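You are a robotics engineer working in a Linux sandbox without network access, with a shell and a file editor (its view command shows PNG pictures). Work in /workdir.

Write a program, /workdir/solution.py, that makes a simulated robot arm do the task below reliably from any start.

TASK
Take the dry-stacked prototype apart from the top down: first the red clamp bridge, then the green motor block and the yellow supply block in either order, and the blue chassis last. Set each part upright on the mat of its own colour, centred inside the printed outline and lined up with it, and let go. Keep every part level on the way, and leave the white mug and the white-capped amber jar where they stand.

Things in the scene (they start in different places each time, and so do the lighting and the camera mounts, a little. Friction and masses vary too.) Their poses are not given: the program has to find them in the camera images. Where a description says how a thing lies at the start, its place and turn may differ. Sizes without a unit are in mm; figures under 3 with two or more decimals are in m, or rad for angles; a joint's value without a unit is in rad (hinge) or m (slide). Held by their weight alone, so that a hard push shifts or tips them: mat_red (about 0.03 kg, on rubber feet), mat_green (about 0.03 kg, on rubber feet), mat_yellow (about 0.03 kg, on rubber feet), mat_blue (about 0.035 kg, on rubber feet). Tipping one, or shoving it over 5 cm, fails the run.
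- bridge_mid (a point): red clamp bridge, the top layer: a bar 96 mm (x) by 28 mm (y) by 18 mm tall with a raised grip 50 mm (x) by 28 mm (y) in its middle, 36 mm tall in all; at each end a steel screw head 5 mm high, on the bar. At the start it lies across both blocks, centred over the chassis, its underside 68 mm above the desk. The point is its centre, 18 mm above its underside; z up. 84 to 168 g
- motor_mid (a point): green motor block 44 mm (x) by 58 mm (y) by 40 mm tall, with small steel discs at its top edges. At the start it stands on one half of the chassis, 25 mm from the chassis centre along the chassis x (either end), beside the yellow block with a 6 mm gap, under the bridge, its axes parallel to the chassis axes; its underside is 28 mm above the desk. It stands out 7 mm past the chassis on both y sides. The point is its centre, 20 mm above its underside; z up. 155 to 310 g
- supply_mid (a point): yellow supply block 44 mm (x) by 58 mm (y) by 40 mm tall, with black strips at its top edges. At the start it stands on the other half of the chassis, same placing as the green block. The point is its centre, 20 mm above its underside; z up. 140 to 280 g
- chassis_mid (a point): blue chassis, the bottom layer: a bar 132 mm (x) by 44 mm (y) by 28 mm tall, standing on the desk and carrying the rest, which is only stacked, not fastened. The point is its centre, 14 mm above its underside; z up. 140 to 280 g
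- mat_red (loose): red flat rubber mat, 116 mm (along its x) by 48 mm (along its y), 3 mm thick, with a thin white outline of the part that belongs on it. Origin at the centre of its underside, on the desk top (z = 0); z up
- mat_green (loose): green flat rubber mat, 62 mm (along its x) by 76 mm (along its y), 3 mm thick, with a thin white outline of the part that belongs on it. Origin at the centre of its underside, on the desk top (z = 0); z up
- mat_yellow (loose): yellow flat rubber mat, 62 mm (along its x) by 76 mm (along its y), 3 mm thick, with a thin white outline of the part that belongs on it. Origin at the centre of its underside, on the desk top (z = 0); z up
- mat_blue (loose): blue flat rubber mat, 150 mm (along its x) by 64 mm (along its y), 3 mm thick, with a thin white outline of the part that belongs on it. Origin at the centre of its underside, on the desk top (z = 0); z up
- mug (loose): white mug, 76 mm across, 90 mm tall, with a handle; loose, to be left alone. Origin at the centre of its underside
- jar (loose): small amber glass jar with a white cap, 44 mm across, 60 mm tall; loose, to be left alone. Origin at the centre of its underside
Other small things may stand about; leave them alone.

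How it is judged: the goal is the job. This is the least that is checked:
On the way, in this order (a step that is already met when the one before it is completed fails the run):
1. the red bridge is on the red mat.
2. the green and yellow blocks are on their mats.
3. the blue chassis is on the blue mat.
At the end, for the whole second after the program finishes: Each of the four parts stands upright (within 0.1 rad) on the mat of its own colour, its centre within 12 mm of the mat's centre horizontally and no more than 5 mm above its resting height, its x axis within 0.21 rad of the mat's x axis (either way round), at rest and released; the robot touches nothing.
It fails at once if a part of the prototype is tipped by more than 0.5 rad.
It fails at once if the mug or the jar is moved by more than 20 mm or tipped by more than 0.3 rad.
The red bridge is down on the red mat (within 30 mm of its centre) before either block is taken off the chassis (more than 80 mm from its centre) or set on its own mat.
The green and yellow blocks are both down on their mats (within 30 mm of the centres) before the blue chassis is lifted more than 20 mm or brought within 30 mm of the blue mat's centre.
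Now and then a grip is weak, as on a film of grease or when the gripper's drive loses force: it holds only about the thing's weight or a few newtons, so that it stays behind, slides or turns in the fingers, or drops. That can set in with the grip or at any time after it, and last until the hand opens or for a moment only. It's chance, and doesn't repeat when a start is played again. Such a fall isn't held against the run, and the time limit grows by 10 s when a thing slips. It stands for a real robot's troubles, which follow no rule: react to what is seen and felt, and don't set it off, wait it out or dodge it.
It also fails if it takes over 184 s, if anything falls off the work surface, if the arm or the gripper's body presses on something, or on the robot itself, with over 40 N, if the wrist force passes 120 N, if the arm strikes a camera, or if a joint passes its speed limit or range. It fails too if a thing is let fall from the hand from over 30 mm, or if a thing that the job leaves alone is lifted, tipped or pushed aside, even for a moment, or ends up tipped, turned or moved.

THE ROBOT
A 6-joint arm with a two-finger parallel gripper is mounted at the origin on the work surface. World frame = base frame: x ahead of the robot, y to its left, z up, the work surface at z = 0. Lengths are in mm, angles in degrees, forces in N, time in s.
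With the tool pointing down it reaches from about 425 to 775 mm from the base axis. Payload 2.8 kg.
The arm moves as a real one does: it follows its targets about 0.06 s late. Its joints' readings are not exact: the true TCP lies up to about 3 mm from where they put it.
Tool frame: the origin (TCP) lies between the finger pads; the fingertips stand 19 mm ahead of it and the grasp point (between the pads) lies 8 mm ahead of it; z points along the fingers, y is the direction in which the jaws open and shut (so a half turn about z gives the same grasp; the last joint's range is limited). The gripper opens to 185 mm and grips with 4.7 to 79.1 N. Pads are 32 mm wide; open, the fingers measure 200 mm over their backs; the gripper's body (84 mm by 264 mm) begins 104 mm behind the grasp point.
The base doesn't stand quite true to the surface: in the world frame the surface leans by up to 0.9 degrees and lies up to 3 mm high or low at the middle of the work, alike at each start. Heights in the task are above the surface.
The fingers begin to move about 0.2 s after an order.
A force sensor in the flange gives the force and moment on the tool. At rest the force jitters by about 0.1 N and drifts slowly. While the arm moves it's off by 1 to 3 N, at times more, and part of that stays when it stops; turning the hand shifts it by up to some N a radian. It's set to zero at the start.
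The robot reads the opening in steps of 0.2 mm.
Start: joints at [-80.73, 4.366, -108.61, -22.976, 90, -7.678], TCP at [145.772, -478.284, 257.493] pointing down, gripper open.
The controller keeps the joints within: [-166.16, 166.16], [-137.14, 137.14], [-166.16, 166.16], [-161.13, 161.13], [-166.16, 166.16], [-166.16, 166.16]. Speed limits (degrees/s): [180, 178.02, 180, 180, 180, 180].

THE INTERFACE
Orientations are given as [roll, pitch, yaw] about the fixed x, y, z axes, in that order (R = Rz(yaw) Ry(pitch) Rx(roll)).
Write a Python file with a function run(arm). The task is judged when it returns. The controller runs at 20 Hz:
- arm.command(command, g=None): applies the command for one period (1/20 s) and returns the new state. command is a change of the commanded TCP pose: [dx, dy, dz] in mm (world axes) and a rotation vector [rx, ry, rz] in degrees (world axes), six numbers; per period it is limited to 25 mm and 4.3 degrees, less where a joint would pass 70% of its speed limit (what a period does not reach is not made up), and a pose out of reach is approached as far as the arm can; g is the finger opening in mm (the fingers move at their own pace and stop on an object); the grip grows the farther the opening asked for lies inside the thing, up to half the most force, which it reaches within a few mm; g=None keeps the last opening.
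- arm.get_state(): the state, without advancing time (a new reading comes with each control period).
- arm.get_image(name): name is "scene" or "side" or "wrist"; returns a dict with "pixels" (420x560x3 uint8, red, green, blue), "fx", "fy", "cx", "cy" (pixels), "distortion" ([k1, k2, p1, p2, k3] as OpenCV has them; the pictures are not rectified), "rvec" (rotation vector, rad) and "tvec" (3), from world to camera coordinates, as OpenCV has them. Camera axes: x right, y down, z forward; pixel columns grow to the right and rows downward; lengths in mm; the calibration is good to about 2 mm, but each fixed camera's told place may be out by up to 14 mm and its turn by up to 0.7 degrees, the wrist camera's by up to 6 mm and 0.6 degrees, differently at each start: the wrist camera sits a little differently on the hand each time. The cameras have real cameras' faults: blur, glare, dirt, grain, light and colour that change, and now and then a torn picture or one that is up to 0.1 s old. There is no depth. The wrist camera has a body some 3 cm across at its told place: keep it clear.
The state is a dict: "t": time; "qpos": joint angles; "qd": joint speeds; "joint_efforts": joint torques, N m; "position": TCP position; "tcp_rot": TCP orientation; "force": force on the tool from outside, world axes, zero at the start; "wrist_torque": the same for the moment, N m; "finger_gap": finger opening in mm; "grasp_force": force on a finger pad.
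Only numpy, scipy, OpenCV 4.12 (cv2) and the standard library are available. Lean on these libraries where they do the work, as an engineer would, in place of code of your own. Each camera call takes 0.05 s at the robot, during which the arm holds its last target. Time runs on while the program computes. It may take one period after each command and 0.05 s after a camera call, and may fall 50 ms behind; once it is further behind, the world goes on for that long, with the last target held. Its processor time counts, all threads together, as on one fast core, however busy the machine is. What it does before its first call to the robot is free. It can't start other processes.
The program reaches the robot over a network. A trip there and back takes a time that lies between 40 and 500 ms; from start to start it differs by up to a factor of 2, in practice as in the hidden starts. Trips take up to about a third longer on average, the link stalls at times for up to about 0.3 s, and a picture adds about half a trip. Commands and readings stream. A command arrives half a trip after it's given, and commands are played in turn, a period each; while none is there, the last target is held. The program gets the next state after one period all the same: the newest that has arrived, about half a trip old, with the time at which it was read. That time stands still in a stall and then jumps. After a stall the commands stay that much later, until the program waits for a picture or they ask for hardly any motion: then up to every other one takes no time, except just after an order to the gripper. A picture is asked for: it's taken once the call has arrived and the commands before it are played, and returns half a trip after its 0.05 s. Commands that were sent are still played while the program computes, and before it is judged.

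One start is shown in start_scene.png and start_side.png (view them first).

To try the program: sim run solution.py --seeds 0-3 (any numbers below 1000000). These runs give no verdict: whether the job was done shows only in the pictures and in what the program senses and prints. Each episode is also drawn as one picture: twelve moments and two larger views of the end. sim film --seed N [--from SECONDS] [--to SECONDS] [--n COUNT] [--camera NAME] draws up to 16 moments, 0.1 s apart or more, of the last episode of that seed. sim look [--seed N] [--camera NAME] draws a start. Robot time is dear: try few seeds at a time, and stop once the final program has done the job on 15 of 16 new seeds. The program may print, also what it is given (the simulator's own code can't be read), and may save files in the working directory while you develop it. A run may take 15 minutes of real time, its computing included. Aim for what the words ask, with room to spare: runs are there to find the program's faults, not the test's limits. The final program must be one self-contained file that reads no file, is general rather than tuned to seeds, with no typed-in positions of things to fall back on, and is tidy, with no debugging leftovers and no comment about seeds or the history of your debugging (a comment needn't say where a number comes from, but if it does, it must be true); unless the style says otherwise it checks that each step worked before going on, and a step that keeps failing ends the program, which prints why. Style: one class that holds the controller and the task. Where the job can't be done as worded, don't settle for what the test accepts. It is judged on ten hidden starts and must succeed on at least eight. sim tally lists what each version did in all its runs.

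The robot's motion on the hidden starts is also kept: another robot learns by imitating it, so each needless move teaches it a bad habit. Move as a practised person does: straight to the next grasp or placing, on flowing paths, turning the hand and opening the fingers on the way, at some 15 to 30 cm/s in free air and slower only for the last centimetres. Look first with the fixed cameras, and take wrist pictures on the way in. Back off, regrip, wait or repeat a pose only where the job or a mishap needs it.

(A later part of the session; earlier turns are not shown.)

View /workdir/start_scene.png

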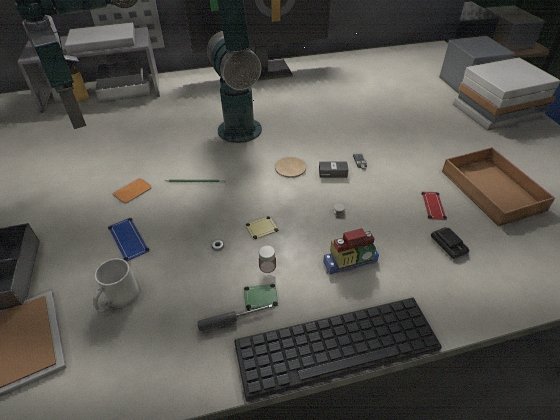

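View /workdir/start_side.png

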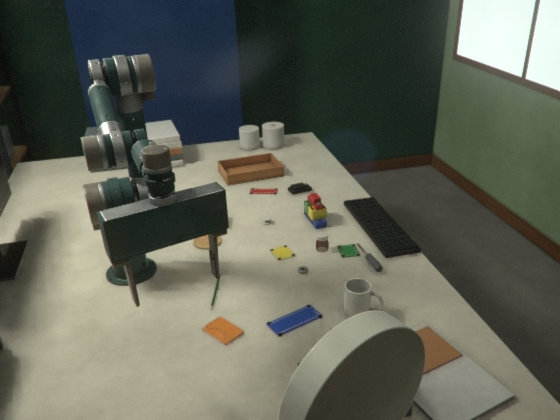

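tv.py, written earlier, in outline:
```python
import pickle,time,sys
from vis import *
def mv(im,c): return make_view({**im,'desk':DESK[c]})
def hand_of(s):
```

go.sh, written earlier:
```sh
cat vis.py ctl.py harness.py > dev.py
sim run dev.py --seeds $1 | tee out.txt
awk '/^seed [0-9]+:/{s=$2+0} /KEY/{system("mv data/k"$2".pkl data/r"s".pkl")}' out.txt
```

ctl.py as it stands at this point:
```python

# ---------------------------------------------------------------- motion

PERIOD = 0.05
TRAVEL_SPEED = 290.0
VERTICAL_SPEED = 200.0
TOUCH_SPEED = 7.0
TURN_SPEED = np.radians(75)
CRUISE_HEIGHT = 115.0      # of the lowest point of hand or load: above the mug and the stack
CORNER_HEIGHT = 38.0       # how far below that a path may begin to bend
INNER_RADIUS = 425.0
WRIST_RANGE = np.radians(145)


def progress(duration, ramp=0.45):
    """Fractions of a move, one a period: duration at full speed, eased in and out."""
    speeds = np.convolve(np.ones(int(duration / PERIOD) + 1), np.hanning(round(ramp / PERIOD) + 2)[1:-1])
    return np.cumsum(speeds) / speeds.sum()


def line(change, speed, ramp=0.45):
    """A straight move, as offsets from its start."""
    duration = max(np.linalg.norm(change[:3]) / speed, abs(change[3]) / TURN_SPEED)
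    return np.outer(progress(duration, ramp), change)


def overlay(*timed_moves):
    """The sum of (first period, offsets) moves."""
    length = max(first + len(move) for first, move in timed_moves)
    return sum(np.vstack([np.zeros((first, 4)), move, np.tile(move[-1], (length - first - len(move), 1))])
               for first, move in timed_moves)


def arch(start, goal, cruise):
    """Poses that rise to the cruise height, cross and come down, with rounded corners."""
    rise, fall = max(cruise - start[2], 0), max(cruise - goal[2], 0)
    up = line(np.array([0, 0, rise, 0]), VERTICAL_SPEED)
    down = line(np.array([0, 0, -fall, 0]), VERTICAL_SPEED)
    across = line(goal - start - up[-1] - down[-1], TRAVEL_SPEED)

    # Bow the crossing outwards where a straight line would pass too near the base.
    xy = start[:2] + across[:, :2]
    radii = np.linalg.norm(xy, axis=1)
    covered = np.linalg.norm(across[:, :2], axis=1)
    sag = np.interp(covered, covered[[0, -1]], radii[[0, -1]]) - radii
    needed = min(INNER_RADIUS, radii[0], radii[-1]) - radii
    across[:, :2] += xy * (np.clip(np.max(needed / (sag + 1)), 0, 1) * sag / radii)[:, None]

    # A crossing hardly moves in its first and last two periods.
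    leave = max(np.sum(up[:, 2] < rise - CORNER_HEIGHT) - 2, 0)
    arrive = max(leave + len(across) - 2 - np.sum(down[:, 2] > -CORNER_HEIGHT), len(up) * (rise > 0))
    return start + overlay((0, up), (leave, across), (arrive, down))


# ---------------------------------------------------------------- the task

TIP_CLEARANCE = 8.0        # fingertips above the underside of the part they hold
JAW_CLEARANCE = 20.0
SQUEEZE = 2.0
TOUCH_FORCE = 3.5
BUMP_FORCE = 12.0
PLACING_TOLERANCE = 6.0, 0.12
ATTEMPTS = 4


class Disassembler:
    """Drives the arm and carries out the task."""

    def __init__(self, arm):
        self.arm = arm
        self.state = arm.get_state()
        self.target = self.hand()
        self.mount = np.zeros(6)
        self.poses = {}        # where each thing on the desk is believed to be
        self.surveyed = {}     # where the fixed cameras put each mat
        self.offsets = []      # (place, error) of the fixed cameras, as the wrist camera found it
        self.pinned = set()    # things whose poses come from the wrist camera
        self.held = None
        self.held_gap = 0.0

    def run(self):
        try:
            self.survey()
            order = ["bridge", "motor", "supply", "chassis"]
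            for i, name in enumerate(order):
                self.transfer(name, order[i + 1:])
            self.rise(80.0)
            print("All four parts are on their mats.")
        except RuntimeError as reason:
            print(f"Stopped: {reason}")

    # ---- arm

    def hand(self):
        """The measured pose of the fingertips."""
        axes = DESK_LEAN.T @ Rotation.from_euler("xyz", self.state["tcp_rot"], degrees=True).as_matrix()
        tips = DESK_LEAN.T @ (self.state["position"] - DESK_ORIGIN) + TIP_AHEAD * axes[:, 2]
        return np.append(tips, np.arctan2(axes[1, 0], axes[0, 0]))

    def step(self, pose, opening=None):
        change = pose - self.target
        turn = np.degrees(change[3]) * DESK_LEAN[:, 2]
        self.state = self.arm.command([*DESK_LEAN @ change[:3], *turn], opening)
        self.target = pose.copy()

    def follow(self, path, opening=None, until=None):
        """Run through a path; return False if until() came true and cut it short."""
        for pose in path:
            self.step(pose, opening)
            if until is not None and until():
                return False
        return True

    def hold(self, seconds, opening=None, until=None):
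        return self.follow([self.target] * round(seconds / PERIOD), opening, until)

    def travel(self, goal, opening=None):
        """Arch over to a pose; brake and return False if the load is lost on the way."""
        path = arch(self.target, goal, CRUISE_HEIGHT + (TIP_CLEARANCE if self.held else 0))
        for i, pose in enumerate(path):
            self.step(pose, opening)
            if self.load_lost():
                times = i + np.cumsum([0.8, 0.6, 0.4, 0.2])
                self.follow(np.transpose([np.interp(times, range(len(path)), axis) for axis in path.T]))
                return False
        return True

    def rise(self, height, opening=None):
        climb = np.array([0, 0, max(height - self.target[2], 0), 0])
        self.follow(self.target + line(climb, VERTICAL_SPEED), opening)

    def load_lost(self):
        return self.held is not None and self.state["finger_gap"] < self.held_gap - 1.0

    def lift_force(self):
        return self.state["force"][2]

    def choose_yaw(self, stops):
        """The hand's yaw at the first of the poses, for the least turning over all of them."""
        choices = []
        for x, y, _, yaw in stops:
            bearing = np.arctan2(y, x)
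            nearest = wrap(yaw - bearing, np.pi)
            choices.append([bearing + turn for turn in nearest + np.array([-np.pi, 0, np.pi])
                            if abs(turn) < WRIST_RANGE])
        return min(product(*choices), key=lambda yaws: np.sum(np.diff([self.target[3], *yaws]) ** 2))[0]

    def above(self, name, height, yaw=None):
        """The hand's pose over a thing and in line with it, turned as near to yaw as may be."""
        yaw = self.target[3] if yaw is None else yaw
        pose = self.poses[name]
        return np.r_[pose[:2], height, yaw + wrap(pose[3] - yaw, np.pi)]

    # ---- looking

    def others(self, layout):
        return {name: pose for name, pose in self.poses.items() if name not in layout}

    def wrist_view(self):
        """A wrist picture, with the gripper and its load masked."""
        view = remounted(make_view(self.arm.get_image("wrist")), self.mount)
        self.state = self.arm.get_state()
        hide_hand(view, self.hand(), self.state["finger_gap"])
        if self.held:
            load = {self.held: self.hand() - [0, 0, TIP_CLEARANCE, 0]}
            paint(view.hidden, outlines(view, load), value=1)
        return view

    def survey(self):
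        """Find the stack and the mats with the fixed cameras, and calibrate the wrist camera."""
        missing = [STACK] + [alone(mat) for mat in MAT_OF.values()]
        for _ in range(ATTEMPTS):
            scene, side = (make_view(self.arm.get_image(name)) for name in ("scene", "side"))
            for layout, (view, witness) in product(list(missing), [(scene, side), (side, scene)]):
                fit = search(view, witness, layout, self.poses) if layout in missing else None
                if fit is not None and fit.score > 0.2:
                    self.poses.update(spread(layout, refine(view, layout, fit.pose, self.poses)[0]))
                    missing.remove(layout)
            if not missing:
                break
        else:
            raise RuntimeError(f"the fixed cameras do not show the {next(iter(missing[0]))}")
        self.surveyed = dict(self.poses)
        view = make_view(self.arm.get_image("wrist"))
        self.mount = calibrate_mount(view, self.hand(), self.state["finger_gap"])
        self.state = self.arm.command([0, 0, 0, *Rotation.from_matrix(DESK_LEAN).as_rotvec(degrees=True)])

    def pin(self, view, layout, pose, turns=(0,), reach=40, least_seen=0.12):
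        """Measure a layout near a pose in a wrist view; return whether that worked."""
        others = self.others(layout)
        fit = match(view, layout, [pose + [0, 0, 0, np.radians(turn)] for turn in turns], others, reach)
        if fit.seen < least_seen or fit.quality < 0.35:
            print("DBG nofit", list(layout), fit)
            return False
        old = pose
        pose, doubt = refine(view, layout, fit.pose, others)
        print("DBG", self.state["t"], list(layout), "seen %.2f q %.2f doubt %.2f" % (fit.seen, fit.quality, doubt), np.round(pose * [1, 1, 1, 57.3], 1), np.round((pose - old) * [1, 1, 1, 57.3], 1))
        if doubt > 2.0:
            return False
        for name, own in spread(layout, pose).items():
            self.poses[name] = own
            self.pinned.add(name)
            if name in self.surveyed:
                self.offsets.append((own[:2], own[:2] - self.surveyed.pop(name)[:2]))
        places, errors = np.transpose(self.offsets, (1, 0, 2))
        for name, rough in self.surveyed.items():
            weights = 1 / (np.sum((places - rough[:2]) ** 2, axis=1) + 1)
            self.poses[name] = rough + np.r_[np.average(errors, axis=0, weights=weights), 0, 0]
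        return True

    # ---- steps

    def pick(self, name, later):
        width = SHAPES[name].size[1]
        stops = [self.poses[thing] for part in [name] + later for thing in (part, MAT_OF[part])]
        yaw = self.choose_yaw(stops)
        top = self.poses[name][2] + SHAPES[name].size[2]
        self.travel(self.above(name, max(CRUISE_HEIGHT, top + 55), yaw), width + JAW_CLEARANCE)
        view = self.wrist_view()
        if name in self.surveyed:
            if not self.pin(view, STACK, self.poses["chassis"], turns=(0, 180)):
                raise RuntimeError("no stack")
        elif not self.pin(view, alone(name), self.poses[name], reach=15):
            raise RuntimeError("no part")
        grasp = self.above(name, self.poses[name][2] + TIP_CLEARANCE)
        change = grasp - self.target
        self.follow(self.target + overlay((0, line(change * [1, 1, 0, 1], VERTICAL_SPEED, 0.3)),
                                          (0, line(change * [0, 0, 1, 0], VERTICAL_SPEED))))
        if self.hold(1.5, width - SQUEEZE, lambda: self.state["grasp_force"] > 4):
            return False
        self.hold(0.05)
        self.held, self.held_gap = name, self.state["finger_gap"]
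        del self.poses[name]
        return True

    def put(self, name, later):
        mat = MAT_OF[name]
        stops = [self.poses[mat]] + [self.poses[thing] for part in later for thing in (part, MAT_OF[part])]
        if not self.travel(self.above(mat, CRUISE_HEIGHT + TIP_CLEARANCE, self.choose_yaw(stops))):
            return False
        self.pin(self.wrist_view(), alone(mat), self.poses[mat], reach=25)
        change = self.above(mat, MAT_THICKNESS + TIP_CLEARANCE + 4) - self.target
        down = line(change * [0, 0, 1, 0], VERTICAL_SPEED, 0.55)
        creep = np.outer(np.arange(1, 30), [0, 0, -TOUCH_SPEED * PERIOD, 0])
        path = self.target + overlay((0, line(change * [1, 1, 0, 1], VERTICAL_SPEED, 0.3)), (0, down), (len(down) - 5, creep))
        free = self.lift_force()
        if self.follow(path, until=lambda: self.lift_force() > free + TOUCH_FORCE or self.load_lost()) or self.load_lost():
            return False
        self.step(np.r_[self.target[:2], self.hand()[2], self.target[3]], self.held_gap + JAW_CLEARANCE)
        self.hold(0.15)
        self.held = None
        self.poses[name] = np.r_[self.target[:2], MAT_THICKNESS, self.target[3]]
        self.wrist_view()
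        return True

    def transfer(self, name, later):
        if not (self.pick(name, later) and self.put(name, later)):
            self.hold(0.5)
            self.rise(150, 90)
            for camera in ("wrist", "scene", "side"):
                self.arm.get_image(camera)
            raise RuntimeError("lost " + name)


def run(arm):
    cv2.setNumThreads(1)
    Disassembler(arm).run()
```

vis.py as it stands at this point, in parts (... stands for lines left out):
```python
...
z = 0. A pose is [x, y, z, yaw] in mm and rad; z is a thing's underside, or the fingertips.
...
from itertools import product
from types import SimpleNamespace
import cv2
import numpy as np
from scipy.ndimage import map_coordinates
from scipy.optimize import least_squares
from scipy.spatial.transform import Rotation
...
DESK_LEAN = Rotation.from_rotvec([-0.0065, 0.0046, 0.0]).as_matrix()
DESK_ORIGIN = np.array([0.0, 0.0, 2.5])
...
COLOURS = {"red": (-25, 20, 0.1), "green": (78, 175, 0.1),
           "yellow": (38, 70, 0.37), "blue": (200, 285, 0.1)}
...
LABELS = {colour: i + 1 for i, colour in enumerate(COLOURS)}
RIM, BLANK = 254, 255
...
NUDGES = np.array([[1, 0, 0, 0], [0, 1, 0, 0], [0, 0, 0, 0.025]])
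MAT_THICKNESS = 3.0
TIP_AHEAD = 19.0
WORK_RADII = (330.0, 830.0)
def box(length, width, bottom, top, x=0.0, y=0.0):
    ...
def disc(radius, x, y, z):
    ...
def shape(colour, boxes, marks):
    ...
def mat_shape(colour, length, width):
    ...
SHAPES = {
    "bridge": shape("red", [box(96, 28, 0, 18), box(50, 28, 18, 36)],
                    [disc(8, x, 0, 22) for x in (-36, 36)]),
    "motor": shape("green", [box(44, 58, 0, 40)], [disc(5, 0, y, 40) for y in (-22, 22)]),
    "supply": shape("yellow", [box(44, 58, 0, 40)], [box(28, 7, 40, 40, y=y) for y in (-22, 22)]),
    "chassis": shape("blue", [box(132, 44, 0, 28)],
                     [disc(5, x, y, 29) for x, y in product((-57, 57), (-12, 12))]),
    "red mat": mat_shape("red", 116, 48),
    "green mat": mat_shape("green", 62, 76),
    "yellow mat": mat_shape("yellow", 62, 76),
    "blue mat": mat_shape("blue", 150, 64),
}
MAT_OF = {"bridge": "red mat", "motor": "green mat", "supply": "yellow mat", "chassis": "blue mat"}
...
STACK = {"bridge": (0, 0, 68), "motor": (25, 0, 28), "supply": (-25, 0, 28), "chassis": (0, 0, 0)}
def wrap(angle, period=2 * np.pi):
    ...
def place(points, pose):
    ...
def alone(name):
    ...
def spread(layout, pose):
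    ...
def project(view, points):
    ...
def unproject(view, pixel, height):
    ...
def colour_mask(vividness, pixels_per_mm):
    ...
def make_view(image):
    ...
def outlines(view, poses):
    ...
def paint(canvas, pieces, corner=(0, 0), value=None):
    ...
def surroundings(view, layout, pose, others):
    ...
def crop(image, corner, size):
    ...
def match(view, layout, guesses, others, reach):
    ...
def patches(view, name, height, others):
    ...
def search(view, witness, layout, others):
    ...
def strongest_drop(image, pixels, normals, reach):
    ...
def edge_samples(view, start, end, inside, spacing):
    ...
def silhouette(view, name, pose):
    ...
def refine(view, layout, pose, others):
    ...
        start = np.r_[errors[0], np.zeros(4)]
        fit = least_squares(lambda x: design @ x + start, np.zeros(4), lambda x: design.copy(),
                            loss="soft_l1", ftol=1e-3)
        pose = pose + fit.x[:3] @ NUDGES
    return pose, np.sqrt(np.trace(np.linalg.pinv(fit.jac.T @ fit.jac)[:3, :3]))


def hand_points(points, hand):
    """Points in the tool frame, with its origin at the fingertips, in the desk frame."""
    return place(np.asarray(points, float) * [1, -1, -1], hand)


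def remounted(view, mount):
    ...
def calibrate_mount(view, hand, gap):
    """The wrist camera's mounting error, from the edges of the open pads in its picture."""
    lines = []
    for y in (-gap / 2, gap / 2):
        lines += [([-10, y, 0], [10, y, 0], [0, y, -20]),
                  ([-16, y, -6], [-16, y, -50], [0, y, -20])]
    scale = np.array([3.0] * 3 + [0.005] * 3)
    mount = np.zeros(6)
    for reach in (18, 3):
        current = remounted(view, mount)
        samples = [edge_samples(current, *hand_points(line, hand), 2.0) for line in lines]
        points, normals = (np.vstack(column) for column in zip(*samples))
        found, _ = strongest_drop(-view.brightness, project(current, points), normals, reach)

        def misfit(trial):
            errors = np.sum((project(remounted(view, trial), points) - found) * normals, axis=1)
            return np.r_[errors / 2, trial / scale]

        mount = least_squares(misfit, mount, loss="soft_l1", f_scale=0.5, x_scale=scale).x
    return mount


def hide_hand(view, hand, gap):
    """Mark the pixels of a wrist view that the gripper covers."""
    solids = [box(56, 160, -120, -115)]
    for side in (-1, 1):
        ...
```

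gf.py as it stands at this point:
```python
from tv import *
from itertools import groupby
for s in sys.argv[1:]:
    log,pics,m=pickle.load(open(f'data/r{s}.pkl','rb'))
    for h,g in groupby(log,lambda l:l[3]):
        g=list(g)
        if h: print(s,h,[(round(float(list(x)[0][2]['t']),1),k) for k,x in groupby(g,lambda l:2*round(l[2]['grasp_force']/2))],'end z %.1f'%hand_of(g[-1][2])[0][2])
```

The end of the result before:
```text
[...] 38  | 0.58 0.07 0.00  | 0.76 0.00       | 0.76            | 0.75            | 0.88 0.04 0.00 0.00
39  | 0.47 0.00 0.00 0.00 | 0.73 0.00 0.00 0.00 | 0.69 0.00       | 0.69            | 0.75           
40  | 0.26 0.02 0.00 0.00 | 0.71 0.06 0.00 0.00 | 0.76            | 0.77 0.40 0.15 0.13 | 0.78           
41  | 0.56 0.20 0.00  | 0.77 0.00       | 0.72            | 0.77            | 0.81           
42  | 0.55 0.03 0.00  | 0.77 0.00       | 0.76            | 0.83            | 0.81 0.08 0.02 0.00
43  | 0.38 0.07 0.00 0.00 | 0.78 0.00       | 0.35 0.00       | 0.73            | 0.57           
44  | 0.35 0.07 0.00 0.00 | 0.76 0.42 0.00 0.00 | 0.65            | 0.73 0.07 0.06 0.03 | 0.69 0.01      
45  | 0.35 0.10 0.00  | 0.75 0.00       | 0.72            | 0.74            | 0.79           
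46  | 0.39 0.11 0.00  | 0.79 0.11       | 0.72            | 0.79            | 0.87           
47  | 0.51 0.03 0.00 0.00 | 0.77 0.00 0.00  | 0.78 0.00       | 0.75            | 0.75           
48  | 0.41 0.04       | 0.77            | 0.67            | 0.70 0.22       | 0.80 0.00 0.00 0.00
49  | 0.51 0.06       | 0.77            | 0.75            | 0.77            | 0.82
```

```bash
cd /workdir; export OMP_NUM_THREADS=1 OPENBLAS_NUM_THREADS=1; cat > ctl.py <<'E'

# ---------------------------------------------------------------- paths

PERIOD = 0.05
RAMP_PERIODS = 11
TRAVEL_SPEED = 290.0
VERTICAL_SPEED = 190.0
TURN_SPEED = np.radians(75)
CORNER_HEIGHT = 38.0       # how far below its top an arch may begin to bend
INNER_RADIUS = 425.0


def line(change, speed):
    """A straight move, eased in and out, as one offset from its start for each period."""
    duration = max(np.linalg.norm(change[:3]) / speed, abs(change[3]) / TURN_SPEED)
    speeds = np.convolve(np.ones(int(duration / PERIOD) + 1), np.hanning(RAMP_PERIODS + 2)[1:-1])
    return np.outer(np.cumsum(speeds) / speeds.sum(), change)


def overlay(*timed_moves):
    """The sum of moves, each given as (first period, offsets)."""
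    length = max(first + len(move) for first, move in timed_moves)
    total = np.zeros((length, 4))
    for first, move in timed_moves:
        total[first:] += np.pad(move, [(0, length - first - len(move)), (0, 0)], mode="edge")
    return total


def arch(start, goal, top):
    """Poses that rise to a height, cross over and come down on a goal, with rounded corners."""
    rise, fall = max(top - start[2], 0), max(top - goal[2], 0)
    up = line([0, 0, rise, 0], VERTICAL_SPEED)
    down = line([0, 0, -fall, 0], VERTICAL_SPEED)
    across = line(goal - start - up[-1] - down[-1], TRAVEL_SPEED)

    # Bow the crossing outwards where a straight line would pass too near the base.
    xy = start[:2] + across[:, :2]
    radii = np.linalg.norm(xy, axis=1)
    covered = np.linalg.norm(across[:, :2], axis=1)
    sag = np.interp(covered, covered[[0, -1]], radii[[0, -1]]) - radii
    needed = min(INNER_RADIUS, radii[0], radii[-1]) - radii
    across[:, :2] += xy * (np.clip(np.max(needed / (sag + 1)), 0, 1) * sag / radii)[:, None]

    # The crossing hardly moves in its first and last two periods, so they may overlap further.
    leave = max(np.sum(up[:, 2] < max(rise - CORNER_HEIGHT, rise / 3)) - 2, 0)
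    arrive = max(leave + len(across) - 2 - np.sum(down[:, 2] > -min(CORNER_HEIGHT, fall / 2)), 0)
    return start + overlay((0, up), (leave, across), (arrive if fall else 0, down))


# ---------------------------------------------------------------- the task

CRUISE_HEIGHT = 115.0      # of the lowest point of the hand or its load: clears the mug
LOOK_HEIGHT = 160.0        # of the empty hand, for a picture of a part
LOOK_OFFSET = 55.0         # from a mat, so that the load does not hide it
TIP_CLEARANCE = 8.0        # of the fingertips above the underside of the part they hold
JAW_CLEARANCE = 18.0
SQUEEZE = 3.0
FIRM_GRIP = 37.0
TOUCH_FORCE = 3.0
BUMP_FORCE = 10.0
WRIST_RANGE = np.radians(145)
PLACE_TOLERANCE, TURN_TOLERANCE = 6.0, 0.1
ATTEMPTS = 5


class Disassembler:
    """Drives the arm and carries out the task."""

    def __init__(self, arm):
        self.arm = arm
        self.state = arm.get_state()
        self.target = self.hand()
        self.mount = np.zeros(6)
        self.to_do = list(MAT_OF)
        self.poses = {}            # of the things that stand on the desk
        self.unsure = set(MAT_OF)  # parts that need a wrist picture before they are gripped
        self.stack_seen = False
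        self.held = None
        self.grip_weakened = False

    def run(self):
        try:
            self.survey()
            while self.to_do:
                self.transfer(self.to_do[0])
                self.to_do.pop(0)
            self.rise(70.0)
            print("All four parts are on their mats.")
        except RuntimeError as reason:
            print(f"Stopped: {reason}.")

    # ---- moving and feeling

    def hand(self):
        """The measured pose of the fingertips."""
        turn = Rotation.from_euler("xyz", self.state["tcp_rot"], degrees=True)
        axes = DESK_LEAN.T @ turn.as_matrix()
        tips = DESK_LEAN.T @ (self.state["position"] - DESK_ORIGIN) + TIP_AHEAD * axes[:, 2]
        return np.append(tips, np.arctan2(axes[1, 0], axes[0, 0]))

    def upward_force(self):
        return self.state["force"][2]

    def load_lost(self):
        return bool(self.held) and self.state["finger_gap"] < SHAPES[self.held].size[1] - SQUEEZE / 2

    def step(self, pose, opening=None):
        """Command a pose for one period."""
        change = pose - self.target
        turn = np.degrees(change[3]) * DESK_LEAN[:, 2]
        self.state = self.arm.command([*DESK_LEAN @ change[:3], *turn], opening)
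        self.target = pose.copy()
        if self.held and self.state["grasp_force"] < FIRM_GRIP:
            self.grip_weakened = True

    def follow(self, path, opening=None, until=None, brake=False):
        """Run through a path; return True if until() cut it short."""
        for i, pose in enumerate(path):
            self.step(pose, opening)
            if until is not None and until():
                if brake:
                    for moment in i + np.cumsum([0.8, 0.6, 0.4, 0.2]):
                        self.step(np.array([np.interp(moment, range(len(path)), a) for a in path.T]))
                return True
        return False

    def hold(self, seconds, opening=None, until=None):
        return self.follow([self.target] * round(seconds / PERIOD), opening, until)

    def rise(self, height, opening=None):
        climb = [0, 0, max(height - self.target[2], 0), 0]
        self.follow(self.target + line(climb, VERTICAL_SPEED), opening)

    def reach(self, goal, opening):
        """Arch over to a pose, setting the empty jaws on the way; return False on a bump."""
        path = arch(self.target, goal, CRUISE_HEIGHT)
        clear = np.argmax(path[:, 2] > path[:, 2].max() - 60)
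        free = self.upward_force()
        self.follow(path[:clear])
        if self.follow(path[clear:], opening, lambda: self.upward_force() > free + BUMP_FORCE):
            self.unload()
            return False
        return True

    def unload(self, opening=None):
        """Stop pressing down: bring the commanded height back to the measured one."""
        excess = np.clip(self.hand()[2] - self.target[2], 0, None)
        periods = int(excess / 15) + 1
        for _ in range(periods):
            self.step(self.target + [0, 0, excess / periods, 0], opening)

    def above(self, name, height, yaw=None):
        """The hand's pose over a thing and in line with it, whichever way round is nearer yaw."""
        yaw = self.target[3] if yaw is None else yaw
        pose = self.poses[name]
        return np.r_[pose[:2], height, yaw + wrap(pose[3] - yaw, np.pi)]

    def next_yaw(self):
        """The hand's yaw at its next stop that makes for the least turning over the whole job."""
        stops = [self.poses[thing] for part in self.to_do for thing in (part, MAT_OF[part])
                 if thing in self.poses]
        choices = []
        for x, y, _, yaw in stops:
            bearing = np.arctan2(y, x)
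            turns = wrap(yaw - bearing, np.pi) + np.array([-np.pi, 0, np.pi])
            choices.append(bearing + turns[np.abs(turns) < WRIST_RANGE])
        return min(product(*choices), key=lambda yaws: np.sum(np.diff([self.target[3], *yaws]) ** 2))[0]

    # ---- looking

    def survey(self):
        """Find the stack and the mats with the fixed cameras, and calibrate the wrist camera."""
        self.arm.command([0, 0, 0, *Rotation.from_matrix(DESK_LEAN).as_rotvec(degrees=True)])
        missing = [STACK] + [alone(mat) for mat in MAT_OF.values()]
        for _ in range(ATTEMPTS):
            scene, side = (make_view(self.arm.get_image(camera)) for camera in ("scene", "side"))
            while missing and (pose := locate(scene, side, missing[0], self.poses)) is not None:
                self.poses.update(spread(missing.pop(0), pose))
            if not missing:
                break
        else:
            raise RuntimeError(f"the fixed cameras do not show the {', '.join(missing[0])}")
        for _ in range(ATTEMPTS):
            view = make_view(self.arm.get_image("wrist"))
            self.state = self.arm.get_state()
            self.mount, misfit = calibrate_mount(view, self.hand(), self.state["finger_gap"])
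            if misfit < 1.5 and np.abs(self.mount[:3]).max() < 10:
                return
        raise RuntimeError("the wrist camera does not show the finger pads")

    def wrist_view(self):
        """A wrist picture, with the gripper and its load masked."""
        view = remounted(make_view(self.arm.get_image("wrist")), self.mount)
        self.state = self.arm.get_state()
        hide_hand(view, self.hand(), self.state["finger_gap"])
        if self.held:
            for slide in (0, 20) if self.grip_weakened else (0,):
                load = {self.held: self.hand() - [0, 0, TIP_CLEARANCE + slide, 0]}
                paint(view.hidden, outlines(view, load), value=1)
        return view

    def others(self, layout):
        return {name: pose for name, pose in self.poses.items() if name not in layout}

    def measure(self, layout, pose, turns, reach, need_edges=True):
        """Look for a layout near a pose with the wrist camera; return whether it was found."""
        others = self.others(layout)
        guesses = [pose + [0, 0, 0, turn] for turn in np.radians(turns)]
        for _ in range(2):
            view = self.wrist_view()
            fit = match(view, layout, guesses, others, reach)
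            print("DBG", self.state["t"], list(layout)[0], "seen %.2f q %.2f" % (fit.seen, fit.quality), end=" ")
            if fit.quality > 0.3:
                refined, doubt = refine(view, layout, fit.pose, others)
                print("DBG doubt %.2f" % doubt, np.round((refined - pose) * [1, 1, 1, 57.3], 1), np.round((refined - fit.pose) * [1, 1, 1, 57.3], 1))
                if doubt < 2.0 or not need_edges:
                    self.poses.update(spread(layout, refined if doubt < 2.0 else fit.pose))
                    return True
        return False

    def measure_stack(self):
        """Measure the stack from above, and correct the mats by the fixed cameras' error there."""
        rough = self.poses["chassis"]
        if not self.measure(STACK, rough, turns=(0, 180), reach=45):
            raise RuntimeError("the wrist camera does not show the stack")
        for mat in MAT_OF.values():
            self.poses[mat][:2] += self.poses["chassis"][:2] - rough[:2]
        self.unsure.clear()
        self.stack_seen = True

    def inspect(self, name):
        """Go over a part and measure it; return whether it was found."""
        jaws = SHAPES[name].size[1] + JAW_CLEARANCE
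        self.reach(self.above(name, LOOK_HEIGHT, self.next_yaw()), jaws + 20 * self.stack_seen)
        if not self.stack_seen:
            self.measure_stack()
        elif self.measure(alone(name), self.poses[name], range(-16, 17, 4), 35, need_edges=False):
            self.unsure.discard(name)
        return name not in self.unsure

    def viewpoint(self, mat):
        """A pose short of a mat on the way to it, with the mat ahead of the load or beside it."""
        pose = self.above(mat, CRUISE_HEIGHT + TIP_CLEARANCE, self.next_yaw())
        dx, dy = pose[:2] - self.target[:2]
        heading = pose[3] + np.clip(wrap(np.arctan2(dy, dx) - pose[3]), -1.3, 1.3)
        return pose - LOOK_OFFSET * np.array([np.cos(heading), np.sin(heading), 0, 0])

    def measure_mat(self, mat):
        """Measure a mat from here or, failing that, from higher up and further back."""
        for attempt in range(2):
            if attempt:
                over = self.above(mat, LOOK_HEIGHT)
                self.follow(arch(self.target, np.append(place([-90, 0, 0], over), over[3]), 0))
            if self.measure(alone(mat), self.poses[mat], turns=(-12, 0, 12, 90), reach=35):
                return
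        raise RuntimeError(f"the wrist camera does not show the {mat}")

    def on_mat(self, name):
        error = self.poses[name] - self.poses[MAT_OF[name]]
        return np.hypot(*error[:2]) < PLACE_TOLERANCE and abs(wrap(error[3], np.pi)) < TURN_TOLERANCE

    # ---- the steps of the job

    def transfer(self, name):
        """Bring one part to its mat, picking it up again after any mishap."""
        for _ in range(ATTEMPTS):
            if not (self.pick(name) and self.carry(name)):
                self.recover(name)
            if self.on_mat(name):
                return
        raise RuntimeError(f"the {name} is not on its mat after {ATTEMPTS} tries")

    def pick(self, name):
        """Grip a part across its width; return whether the jaws have it."""
        if name in self.unsure and not self.inspect(name):
            return False
        width = SHAPES[name].size[1]
        grasp = self.above(name, self.poses[name][2] + TIP_CLEARANCE)
        change = grasp - self.target
        if np.linalg.norm(change[:3]) > 40:
            if not self.reach(self.above(name, grasp[2], self.next_yaw()), width + JAW_CLEARANCE):
                return False
        elif np.linalg.norm(change[:3]) > 2:
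            self.follow(self.target + line(change, VERTICAL_SPEED))

        def gripping():
            return self.state["grasp_force"] > FIRM_GRIP and abs(self.state["finger_gap"] - width) < 1.5

        if not self.hold(1.2, width - SQUEEZE, gripping) and abs(self.state["finger_gap"] - width) > 1.5:
            return False
        self.held, self.grip_weakened = name, False
        del self.poses[name]
        return True

    def carry(self, name):
        """Set the load on its mat, or back where it was if the grip weakens on lifting it.

        Return False if the part is not known to stand where it was put.
        """
        mat, origin = MAT_OF[name], self.target

        def in_trouble():
            lifting = np.linalg.norm(self.target[:2] - origin[:2]) < 15
            return self.load_lost() or (lifting and self.grip_weakened)

        path = arch(origin, self.viewpoint(mat), CRUISE_HEIGHT + TIP_CLEARANCE)
        if self.follow(path, until=in_trouble, brake=True):
            print(f"The grip on the {name} gave way.")
            return self.set_down(origin)
        self.measure_mat(mat)
        if not self.set_down(self.above(mat, MAT_THICKNESS + TIP_CLEARANCE, self.next_yaw())):
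            return False
        fit = match(self.wrist_view(), alone(name), [self.poses[name]], self.others([name]), reach=15)
        print("DBG placed", name, round(fit.quality, 2), None if fit.pose is None else np.round(fit.pose - self.poses[mat], 1)[:2], self.grip_weakened)
        if fit.quality < 0.2:
            return False
        self.poses[name] = fit.pose
        return self.on_mat(name)

    def set_down(self, goal):
        """Lower the load until it rests and let go; return False if it is lost first."""
        if self.load_lost():
            return False
        # After a weak grip the part may hang lower in the jaws, so the slow stretch is longer.
        stretch, speed = (22.0, 16.0) if self.grip_weakened else (3.5, 8.0)
        stretch = np.clip(self.target[2] - goal[2], 0, stretch)
        path = arch(self.target, goal + [0, 0, stretch, 0], self.target[2])
        creep = np.outer(np.arange(0, stretch + 3, speed * PERIOD), [0, 0, -1, 0])
        free = self.upward_force()

        def landed():
            limit = TOUCH_FORCE if self.hand()[2] < goal[2] + 3 else BUMP_FORCE
            return self.load_lost() or self.upward_force() > free + limit

        self.follow(overlay((0, path), (len(path) - 5, creep)), until=landed)
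        if self.load_lost():
            return False
        name = self.held
        if self.hand()[2] > goal[2] + SHAPES[name].size[2]:
            self.unload()
            raise RuntimeError(f"something is in the way under the {name}")
        self.held = None
        width = SHAPES[name].size[1]
        self.unload(width + JAW_CLEARANCE)
        if not self.hold(2.0, until=lambda: self.state["finger_gap"] > width + 1):
            raise RuntimeError("the gripper does not open")
        self.poses[name] = goal - [0, 0, TIP_CLEARANCE, 0]
        return True

    def recover(self, name):
        """Find a part that fell, stayed behind or is not where it was thought to be."""
        print(f"Looking for the {name} again.")
        self.held = None
        self.unsure.update(self.to_do)
        self.hold(0.3, max(self.state["finger_gap"] + 6, SHAPES[name].size[1] + JAW_CLEARANCE))
        self.rise(LOOK_HEIGHT)
        mat = self.poses[MAT_OF[name]][:2]
        for camera in ("wrist", "scene", "side", "wrist"):
            self.poses.pop(name, None)
            close_up = camera == "wrist"
            view = self.wrist_view() if close_up else make_view(self.arm.get_image(camera))
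            near_mat = close_up and np.linalg.norm(self.target[:2] - mat) < 130
            pose = find_loose(view, name, self.poses, mat if near_mat else None)
            print("DBG find", camera, pose)
            if pose is not None:
                self.poses[name] = pose
                if self.inspect(name):
                    return
        raise RuntimeError(f"the {name} is nowhere to be seen standing upright")


def run(arm):
    cv2.setNumThreads(1)
    Disassembler(arm).run()
E
python3 - <<'E'
s=open('vis.py').read()
s=s.replace('''        mount = least_squares(misfit, mount, loss="soft_l1", f_scale=0.5, x_scale=scale).x
    return mount
''','''        mount = least_squares(misfit, mount, loss="soft_l1", f_scale=0.5, x_scale=scale).x
    return mount, 2 * np.percentile(np.abs(misfit(mount)[:-6]), 70)
''').replace('''"""The wrist camera's mounting error, from the edges of the open pads in its picture."""''','''"""Fit the wrist camera's mounting error to the pads' edges; also give the misfit in pixels."""''')
s=s.replace('def hand_points(','''def locate(scene, side, layout, others):
    """The pose of a layout on the desk, or None. The side view stands in if the scene's is poor."""
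    found = []
    for view, witness in ((scene, side), (side, scene)):
        fit = search(view, witness, layout, others)
        if fit is not None and fit.score > 0.25:
            found.append((fit, view))
            if fit.score > (0.4 if len(layout) > 1 else 0.8):
                break
    if not found:
        return None
    fit, view = max(found, key=lambda pair: pair[0].score)
    return refine(view, layout, fit.pose, others)[0]


def support_height(xy, others):
    """The height of the highest surface under a point."""
    tops = [0.0]
    for name, pose in others.items():
        local = place([*(xy - pose[:2]), 0], [0, 0, 0, -pose[3]])
        if np.all(np.abs(local) <= SHAPES[name].size / 2 + 4):
            tops.append(pose[2] + SHAPES[name].boxes[-1][:, 2].max())
    return max(tops)


def find_loose(view, name, others, mat=None):
    """The rough pose of an upright part that may stand anywhere, or None.

    A part on its own mat makes no patch of colour; pass the mat's [x, y] to try there too.
    """
    heights = {0.0} | {pose[2] + SHAPES[other].size[2] for other, pose in others.items()
                       if other in MAT_OF}
    turns = np.radians(np.arange(0, 180, 12))
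    fits = []
    for height in heights:
        for xy in patches(view, name, height, others)[:2] + ([] if mat is None else [mat]):
            nearby = [support_height(xy + shift, others) for shift in product((-30, 0, 30), repeat=2)]
            if height and height not in nearby:
                continue
            fit = match(view, alone(name), [np.r_[xy, height, yaw] for yaw in turns], others, 55)
            if fit.quality > 0.3 and (fit.seen > 0.25 or xy is mat):
                fit.pose[2] = support_height(fit.pose[:2], others)
                if abs(fit.pose[2] - height) <= MAT_THICKNESS:
                    fits.append(fit)
    return max(fits, key=lambda fit: fit.total).pose if fits else None


def hand_points(''')
open('vis.py','w').write(s)
E
cat > ends.py <<'E'
from tv import *
T=[]
for s in sys.argv[1:]:
    log,pics,m=pickle.load(open(f'data/r{s}.pkl','rb'));R=[]
    for p in pics:
        if p['cam']=='wrist' and hand_of(p['st'])[0][2]<45:
            I=p['im']['pixels'][70:330,140:330,::-1].astype('f');I=np.uint8(255*np.clip(I/np.percentile(I,97),0,1)**.65).copy();cv2.putText(I,'%s %.1f'%(s,p['st']['t']),(5,15),0,.5,(0,0,255),2);R.append(I)
    R=(R[-4:]+[np.zeros((260,190,3),'u1')]*4)[:4]
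    T.append(np.hstack(R))
if len(T)%2:T.append(0*T[0])
cv2.imwrite('m.png',np.vstack([np.hstack(T[i:i+2]) for i in range(0,len(T),2)]))
E
bash go.sh 1-6; python3 gf.py 1 2 3 4 5 6; python3 ends.py 1 2 3 4 5 6
```

View /workdir/m.png

```text
seed 1: ran (38.21 s, 0.69 s of it while the program computed)
  peaks (forces smoothed over 0.04 s; joint_speed as a share of its limit): {'wrist_N': 29.19, 'joint_speed': 0.34}
  printed:
    DBG 4.9083 bridge seen 0.78 q 0.54 DBG doubt 0.44 [-8.3  4.4  0.   1.1] [ 1.3 -1.   0.   1.1]
    DBG 9.375 red mat seen 0.92 q 0.95 DBG doubt 0.33 [-5.5 -6.6  0.   0. ] [-0.  -0.2  0.   0. ]
    DBG placed bridge 0.88 [ 0.5 -1.6] False
    DBG 18.0333 green mat seen 0.88 q 0.97 DBG doubt 0.54 [-1.2 -4.3  0.   0.3] [ 1.1 -1.   0.   0.3]
    DBG placed motor 0.86 [ 0.8 -2.8] False
    DBG 25.7333 yellow mat seen 0.85 q 0.96 DBG doubt 0.50 [-3.3 -1.3  0.  -0.5] [ 0.3 -1.   0.  -0.5]
    DBG placed supply 0.59 [ 1.8 -1. ] True
    DBG 33.1917 blue mat seen 0.42 q 0.92 DBG doubt 0.48 [-3.   2.6  0.   0.6] [-0.5 -0.4  0.   0.6]
    DBG placed chassis 0.81 [-0.6  0.6] False
    All four parts are on their mats.
    KEY 186632
seed 2: ran (40.24 s, 0.85 s of it while the program computed)
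  peaks (forces smoothed over 0.04 s; joint_speed as a share of its limit): {'wrist_N': 25.73, 'joint_speed': 0.24}
  printed:
    DBG 3.35 bridge seen 0.73 q 0.53 DBG doubt 0.37 [ -3.7 -13.8   0.    0.2] [ 0.6 -0.9  0.   0.2]
    DBG 8.1 red mat seen 0.82 q 0.98 DBG doubt 0.62 [6.5 5.4 0.  0.7] [-0.4  1.5  0.   0.7]
    DBG placed bridge 0.98 [-1.6  1.7] False
    DBG 17.9917 green mat seen 0.84 q 0.95 DBG doubt 0.66 [ 5.8  7.5  0.  -2. ] [-0.7  1.2  0.  -2. ]
    DBG placed motor 0.8 [0.3 0.4] False
    DBG 26.6083 yellow mat seen 0.90 q 0.91 DBG doubt 0.54 [1.9 0.9 0.  2.2] [ 0.3 -0.2  0.   2.2]
    DBG placed supply 0.58 [ 2.  -1.1] False
    DBG 34.5833 blue mat seen 0.57 q 0.94 DBG doubt 0.36 [4.2 4.2 0.  0.1] [-1.1 -1.1  0.   0.1]
    DBG placed chassis 0.73 [-1.1 -0.8] False
    All four parts are on their mats.
    KEY 149853
seed 3: ran (42.28 s, 0.98 s of it while the program computed)
  peaks (forces smoothed over 0.04 s; joint_speed as a share of its limit): {'wrist_N': 20.02, 'joint_speed': 0.53}
  printed:
    DBG 5.3 bridge seen 0.80 q 0.57 DBG doubt 0.42 [-7.1  7.   0.   0.1] [ 1.  -0.5  0.   0.1]
    DBG 9.775 red mat seen 0.92 q 0.97 DBG doubt 0.30 [ 1.8 -5.8  0.  -0.5] [ 0.1  0.2  0.  -0.5]
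    DBG placed bridge 0.77 [-0.3 -2.7] False
    DBG 20.0917 green mat seen 0.90 q 0.98 DBG doubt 0.54 [-0.8 -8.2  0.   0.4] [-0.8 -0.5  0.   0.4]
    DBG placed motor 0.84 [-1.4 -1.6] False
    DBG 29.1667 yellow mat seen 0.87 q 0.95 DBG doubt 0.43 [-0.2 -3.   0.  -0.7] [-0.3 -0.3  0.  -0.7]
    DBG placed supply 0.56 [-0.5 -1.6] False
    DBG 36.9 blue mat seen 0.88 q 0.95 DBG doubt 0.31 [ 1.3 -1.6  0.   0. ] [-0.3  0.5  0.   0. ]
    DBG placed chassis 0.81 [ 0.5 -3.6] False
    All four parts are on their mats.
    KEY 148371
seed 4: ran (35.6 s, 0.76 s of it while the program computed)
  peaks (forces smoothed over 0.04 s; joint_speed as a share of its limit): {'wrist_N': 15.42, 'joint_speed': 0.41}
  printed:
    DBG 4.4417 bridge seen 0.79 q 0.64 DBG doubt 0.27 [19.2 -2.   0.   0.3] [-0.1 -0.5  0.   0.3]
    DBG 8.125 red mat seen 0.67 q 0.96 DBG doubt 0.70 [ 0.5  0.5  0.  -0.4] [ 1.2 -0.   0.  -0.4]
    DBG placed bridge 0.97 [ 0.9 -0.7] False
    DBG 15.5583 green mat seen 0.77 q 0.94 DBG doubt 0.51 [-2.   1.1  0.  -0.4] [ 1.5  0.1  0.  -0.4]
    DBG placed motor 0.89 [ 0.3 -0.8] False
    DBG 22.4417 yellow mat seen 0.90 q 0.95 DBG doubt 0.50 [-4.3  4.2  0.  -0.5] [ 0.  -0.2  0.  -0.5]
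    DBG placed supply 0.79 [ 2.8 -1.8] False
    DBG 30.3333 blue mat seen 0.76 q 0.95 DBG doubt 0.38 [-0.5  6.2  0.   0. ] [-0.6  0.8  0.   0. ]
    DBG placed chassis 0.82 [ 0.8 -2.5] False
    All four parts are on their mats.
    KEY 167722
seed 5: ran (39.39 s, 0.53 s of it while the program computed)
  peaks (forces smoothed over 0.04 s; joint_speed as a share of its limit): {'wrist_N': 24.27, 'joint_speed': 0.33}
  printed:
    DBG 4.1583 bridge seen 0.82 q 0.52 DBG doubt 0.50 [ 2.3  8.7  0.  -1.4] [-0.2  0.6  0.  -1.4]
    The grip on the bridge gave way.
    DBG 10.2 red mat seen 0.65 q 0.98 DBG doubt 0.55 [-0.9  0.3  0.  -0.2] [-0.7  1.1  0.  -0.2]
    DBG placed bridge 0.9 [-2.3  0.2] False
    DBG 18.25 green mat seen 0.71 q 0.88 DBG doubt 0.54 [-0.8  1.7  0.  -0.2] [ 1.3 -0.   0.  -0.2]
    DBG placed motor 0.49 [-1.5  1.8] False
    DBG 26.125 yellow mat seen 0.84 q 0.91 DBG doubt 0.45 [ 0.8 -0.9  0.  -5.2] [-0.1 -0.7  0.  -5.2]
    DBG placed supply 0.65 [-0.9 -0.8] False
    DBG 34.1333 blue mat seen 0.44 q 0.91 DBG doubt 0.39 [-0.7 -1.4  0.   0.4] [0.9 1.2 0.  0.4]
    DBG placed chassis 0.9 [ 0.8 -0.2] False
    All four parts are on their mats.
    KEY 150988
seed 6: ran (43.88 s, 0.72 s of it while the program computed)
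  peaks (forces smoothed over 0.04 s; joint_speed as a share of its limit): {'wrist_N': 25.32, 'joint_speed': 0.36}
  printed:
    DBG 3.3917 bridge seen 0.79 q 0.53 DBG doubt 0.41 [-6.4  1.6  0.  -1.3] [ 0.3  0.7  0.  -1.3]
    The grip on the bridge gave way.
    DBG 10.2083 red mat seen 0.72 q 0.96 DBG doubt 0.52 [0.5 0.2 0.  0.3] [-1.4 -0.3  0.   0.3]
    DBG placed bridge 0.99 [ 0.5 -0.6] False
    DBG 19.8333 green mat seen 0.82 q 0.94 DBG doubt 0.66 [5.6 2.7 0.  1.6] [2.2 0.1 0.  1.6]
    DBG placed motor 0.91 [-2.1 -1.6] False
    DBG 30.05 yellow mat seen 0.90 q 0.94 DBG doubt 0.40 [ 4.6 -1.7  0.  -0.6] [-0.1 -0.1  0.  -0.6]
    DBG placed supply 0.63 [1.2 0. ] False
    DBG 38.7167 blue mat seen 0.47 q 0.95 DBG doubt 0.35 [-0.  -1.1  0.  -0.3] [-0.4 -0.3  0.  -0.3]
    DBG placed chassis 0.85 [ 0.4 -1. ] False
    All four parts are on their mats.
    KEY 176643
seed 1 drawn, picture: /workdir/pics/film_20_1.png
seed 2 drawn, picture: /workdir/pics/film_20_2.png
seed 3 drawn, picture: /workdir/pics/film_20_3.png
seed 4 drawn, picture: /workdir/pics/film_20_4.png
seed 5 drawn, picture: /workdir/pics/film_20_5.png
seed 6 drawn, picture: /workdir/pics/film_20_6.png
6 run
1 bridge [(6.6, 40)] end z 11.8
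1 motor [(15.8, 40)] end z 13.0
1 supply [(23.8, 40), (26.4, 20), (26.4, 40)] end z 16.2
1 chassis [(31.1, 40)] end z 13.0
2 bridge [(5.1, 40)] end z 11.7
2 motor [(15.0, 40)] end z 13.1
2 supply [(24.9, 40)] end z 13.0
2 chassis [(32.1, 40)] end z 12.8
3 bridge [(7.0, 40)] end z 11.4
3 motor [(16.5, 40)] end z 13.1
3 supply [(27.1, 40)] end z 12.8
3 chassis [(34.9, 40)] end z 12.6
4 bridge [(6.1, 40)] end z 12.0
4 motor [(13.8, 40)] end z 13.1
4 supply [(20.7, 40)] end z 13.0
4 chassis [(27.9, 40)] end z 12.9
5 bridge [(5.8, 40), (5.9, 38), (6.0, 34)] end z 77.6
5 bridge [(8.5, 40)] end z 13.1
5 motor [(15.3, 40)] end z 13.4
5 supply [(24.3, 40)] end z 12.9
5 chassis [(31.8, 40)] end z 12.9
6 bridge [(5.0, 40), (5.2, 38), (5.2, 36)] end z 77.5
6 bridge [(8.2, 40)] end z 12.6
6 motor [(16.2, 40)] end z 13.2
6 supply [(27.0, 40)] end z 13.4
6 chassis [(36.8, 40)] end z 12.8
```

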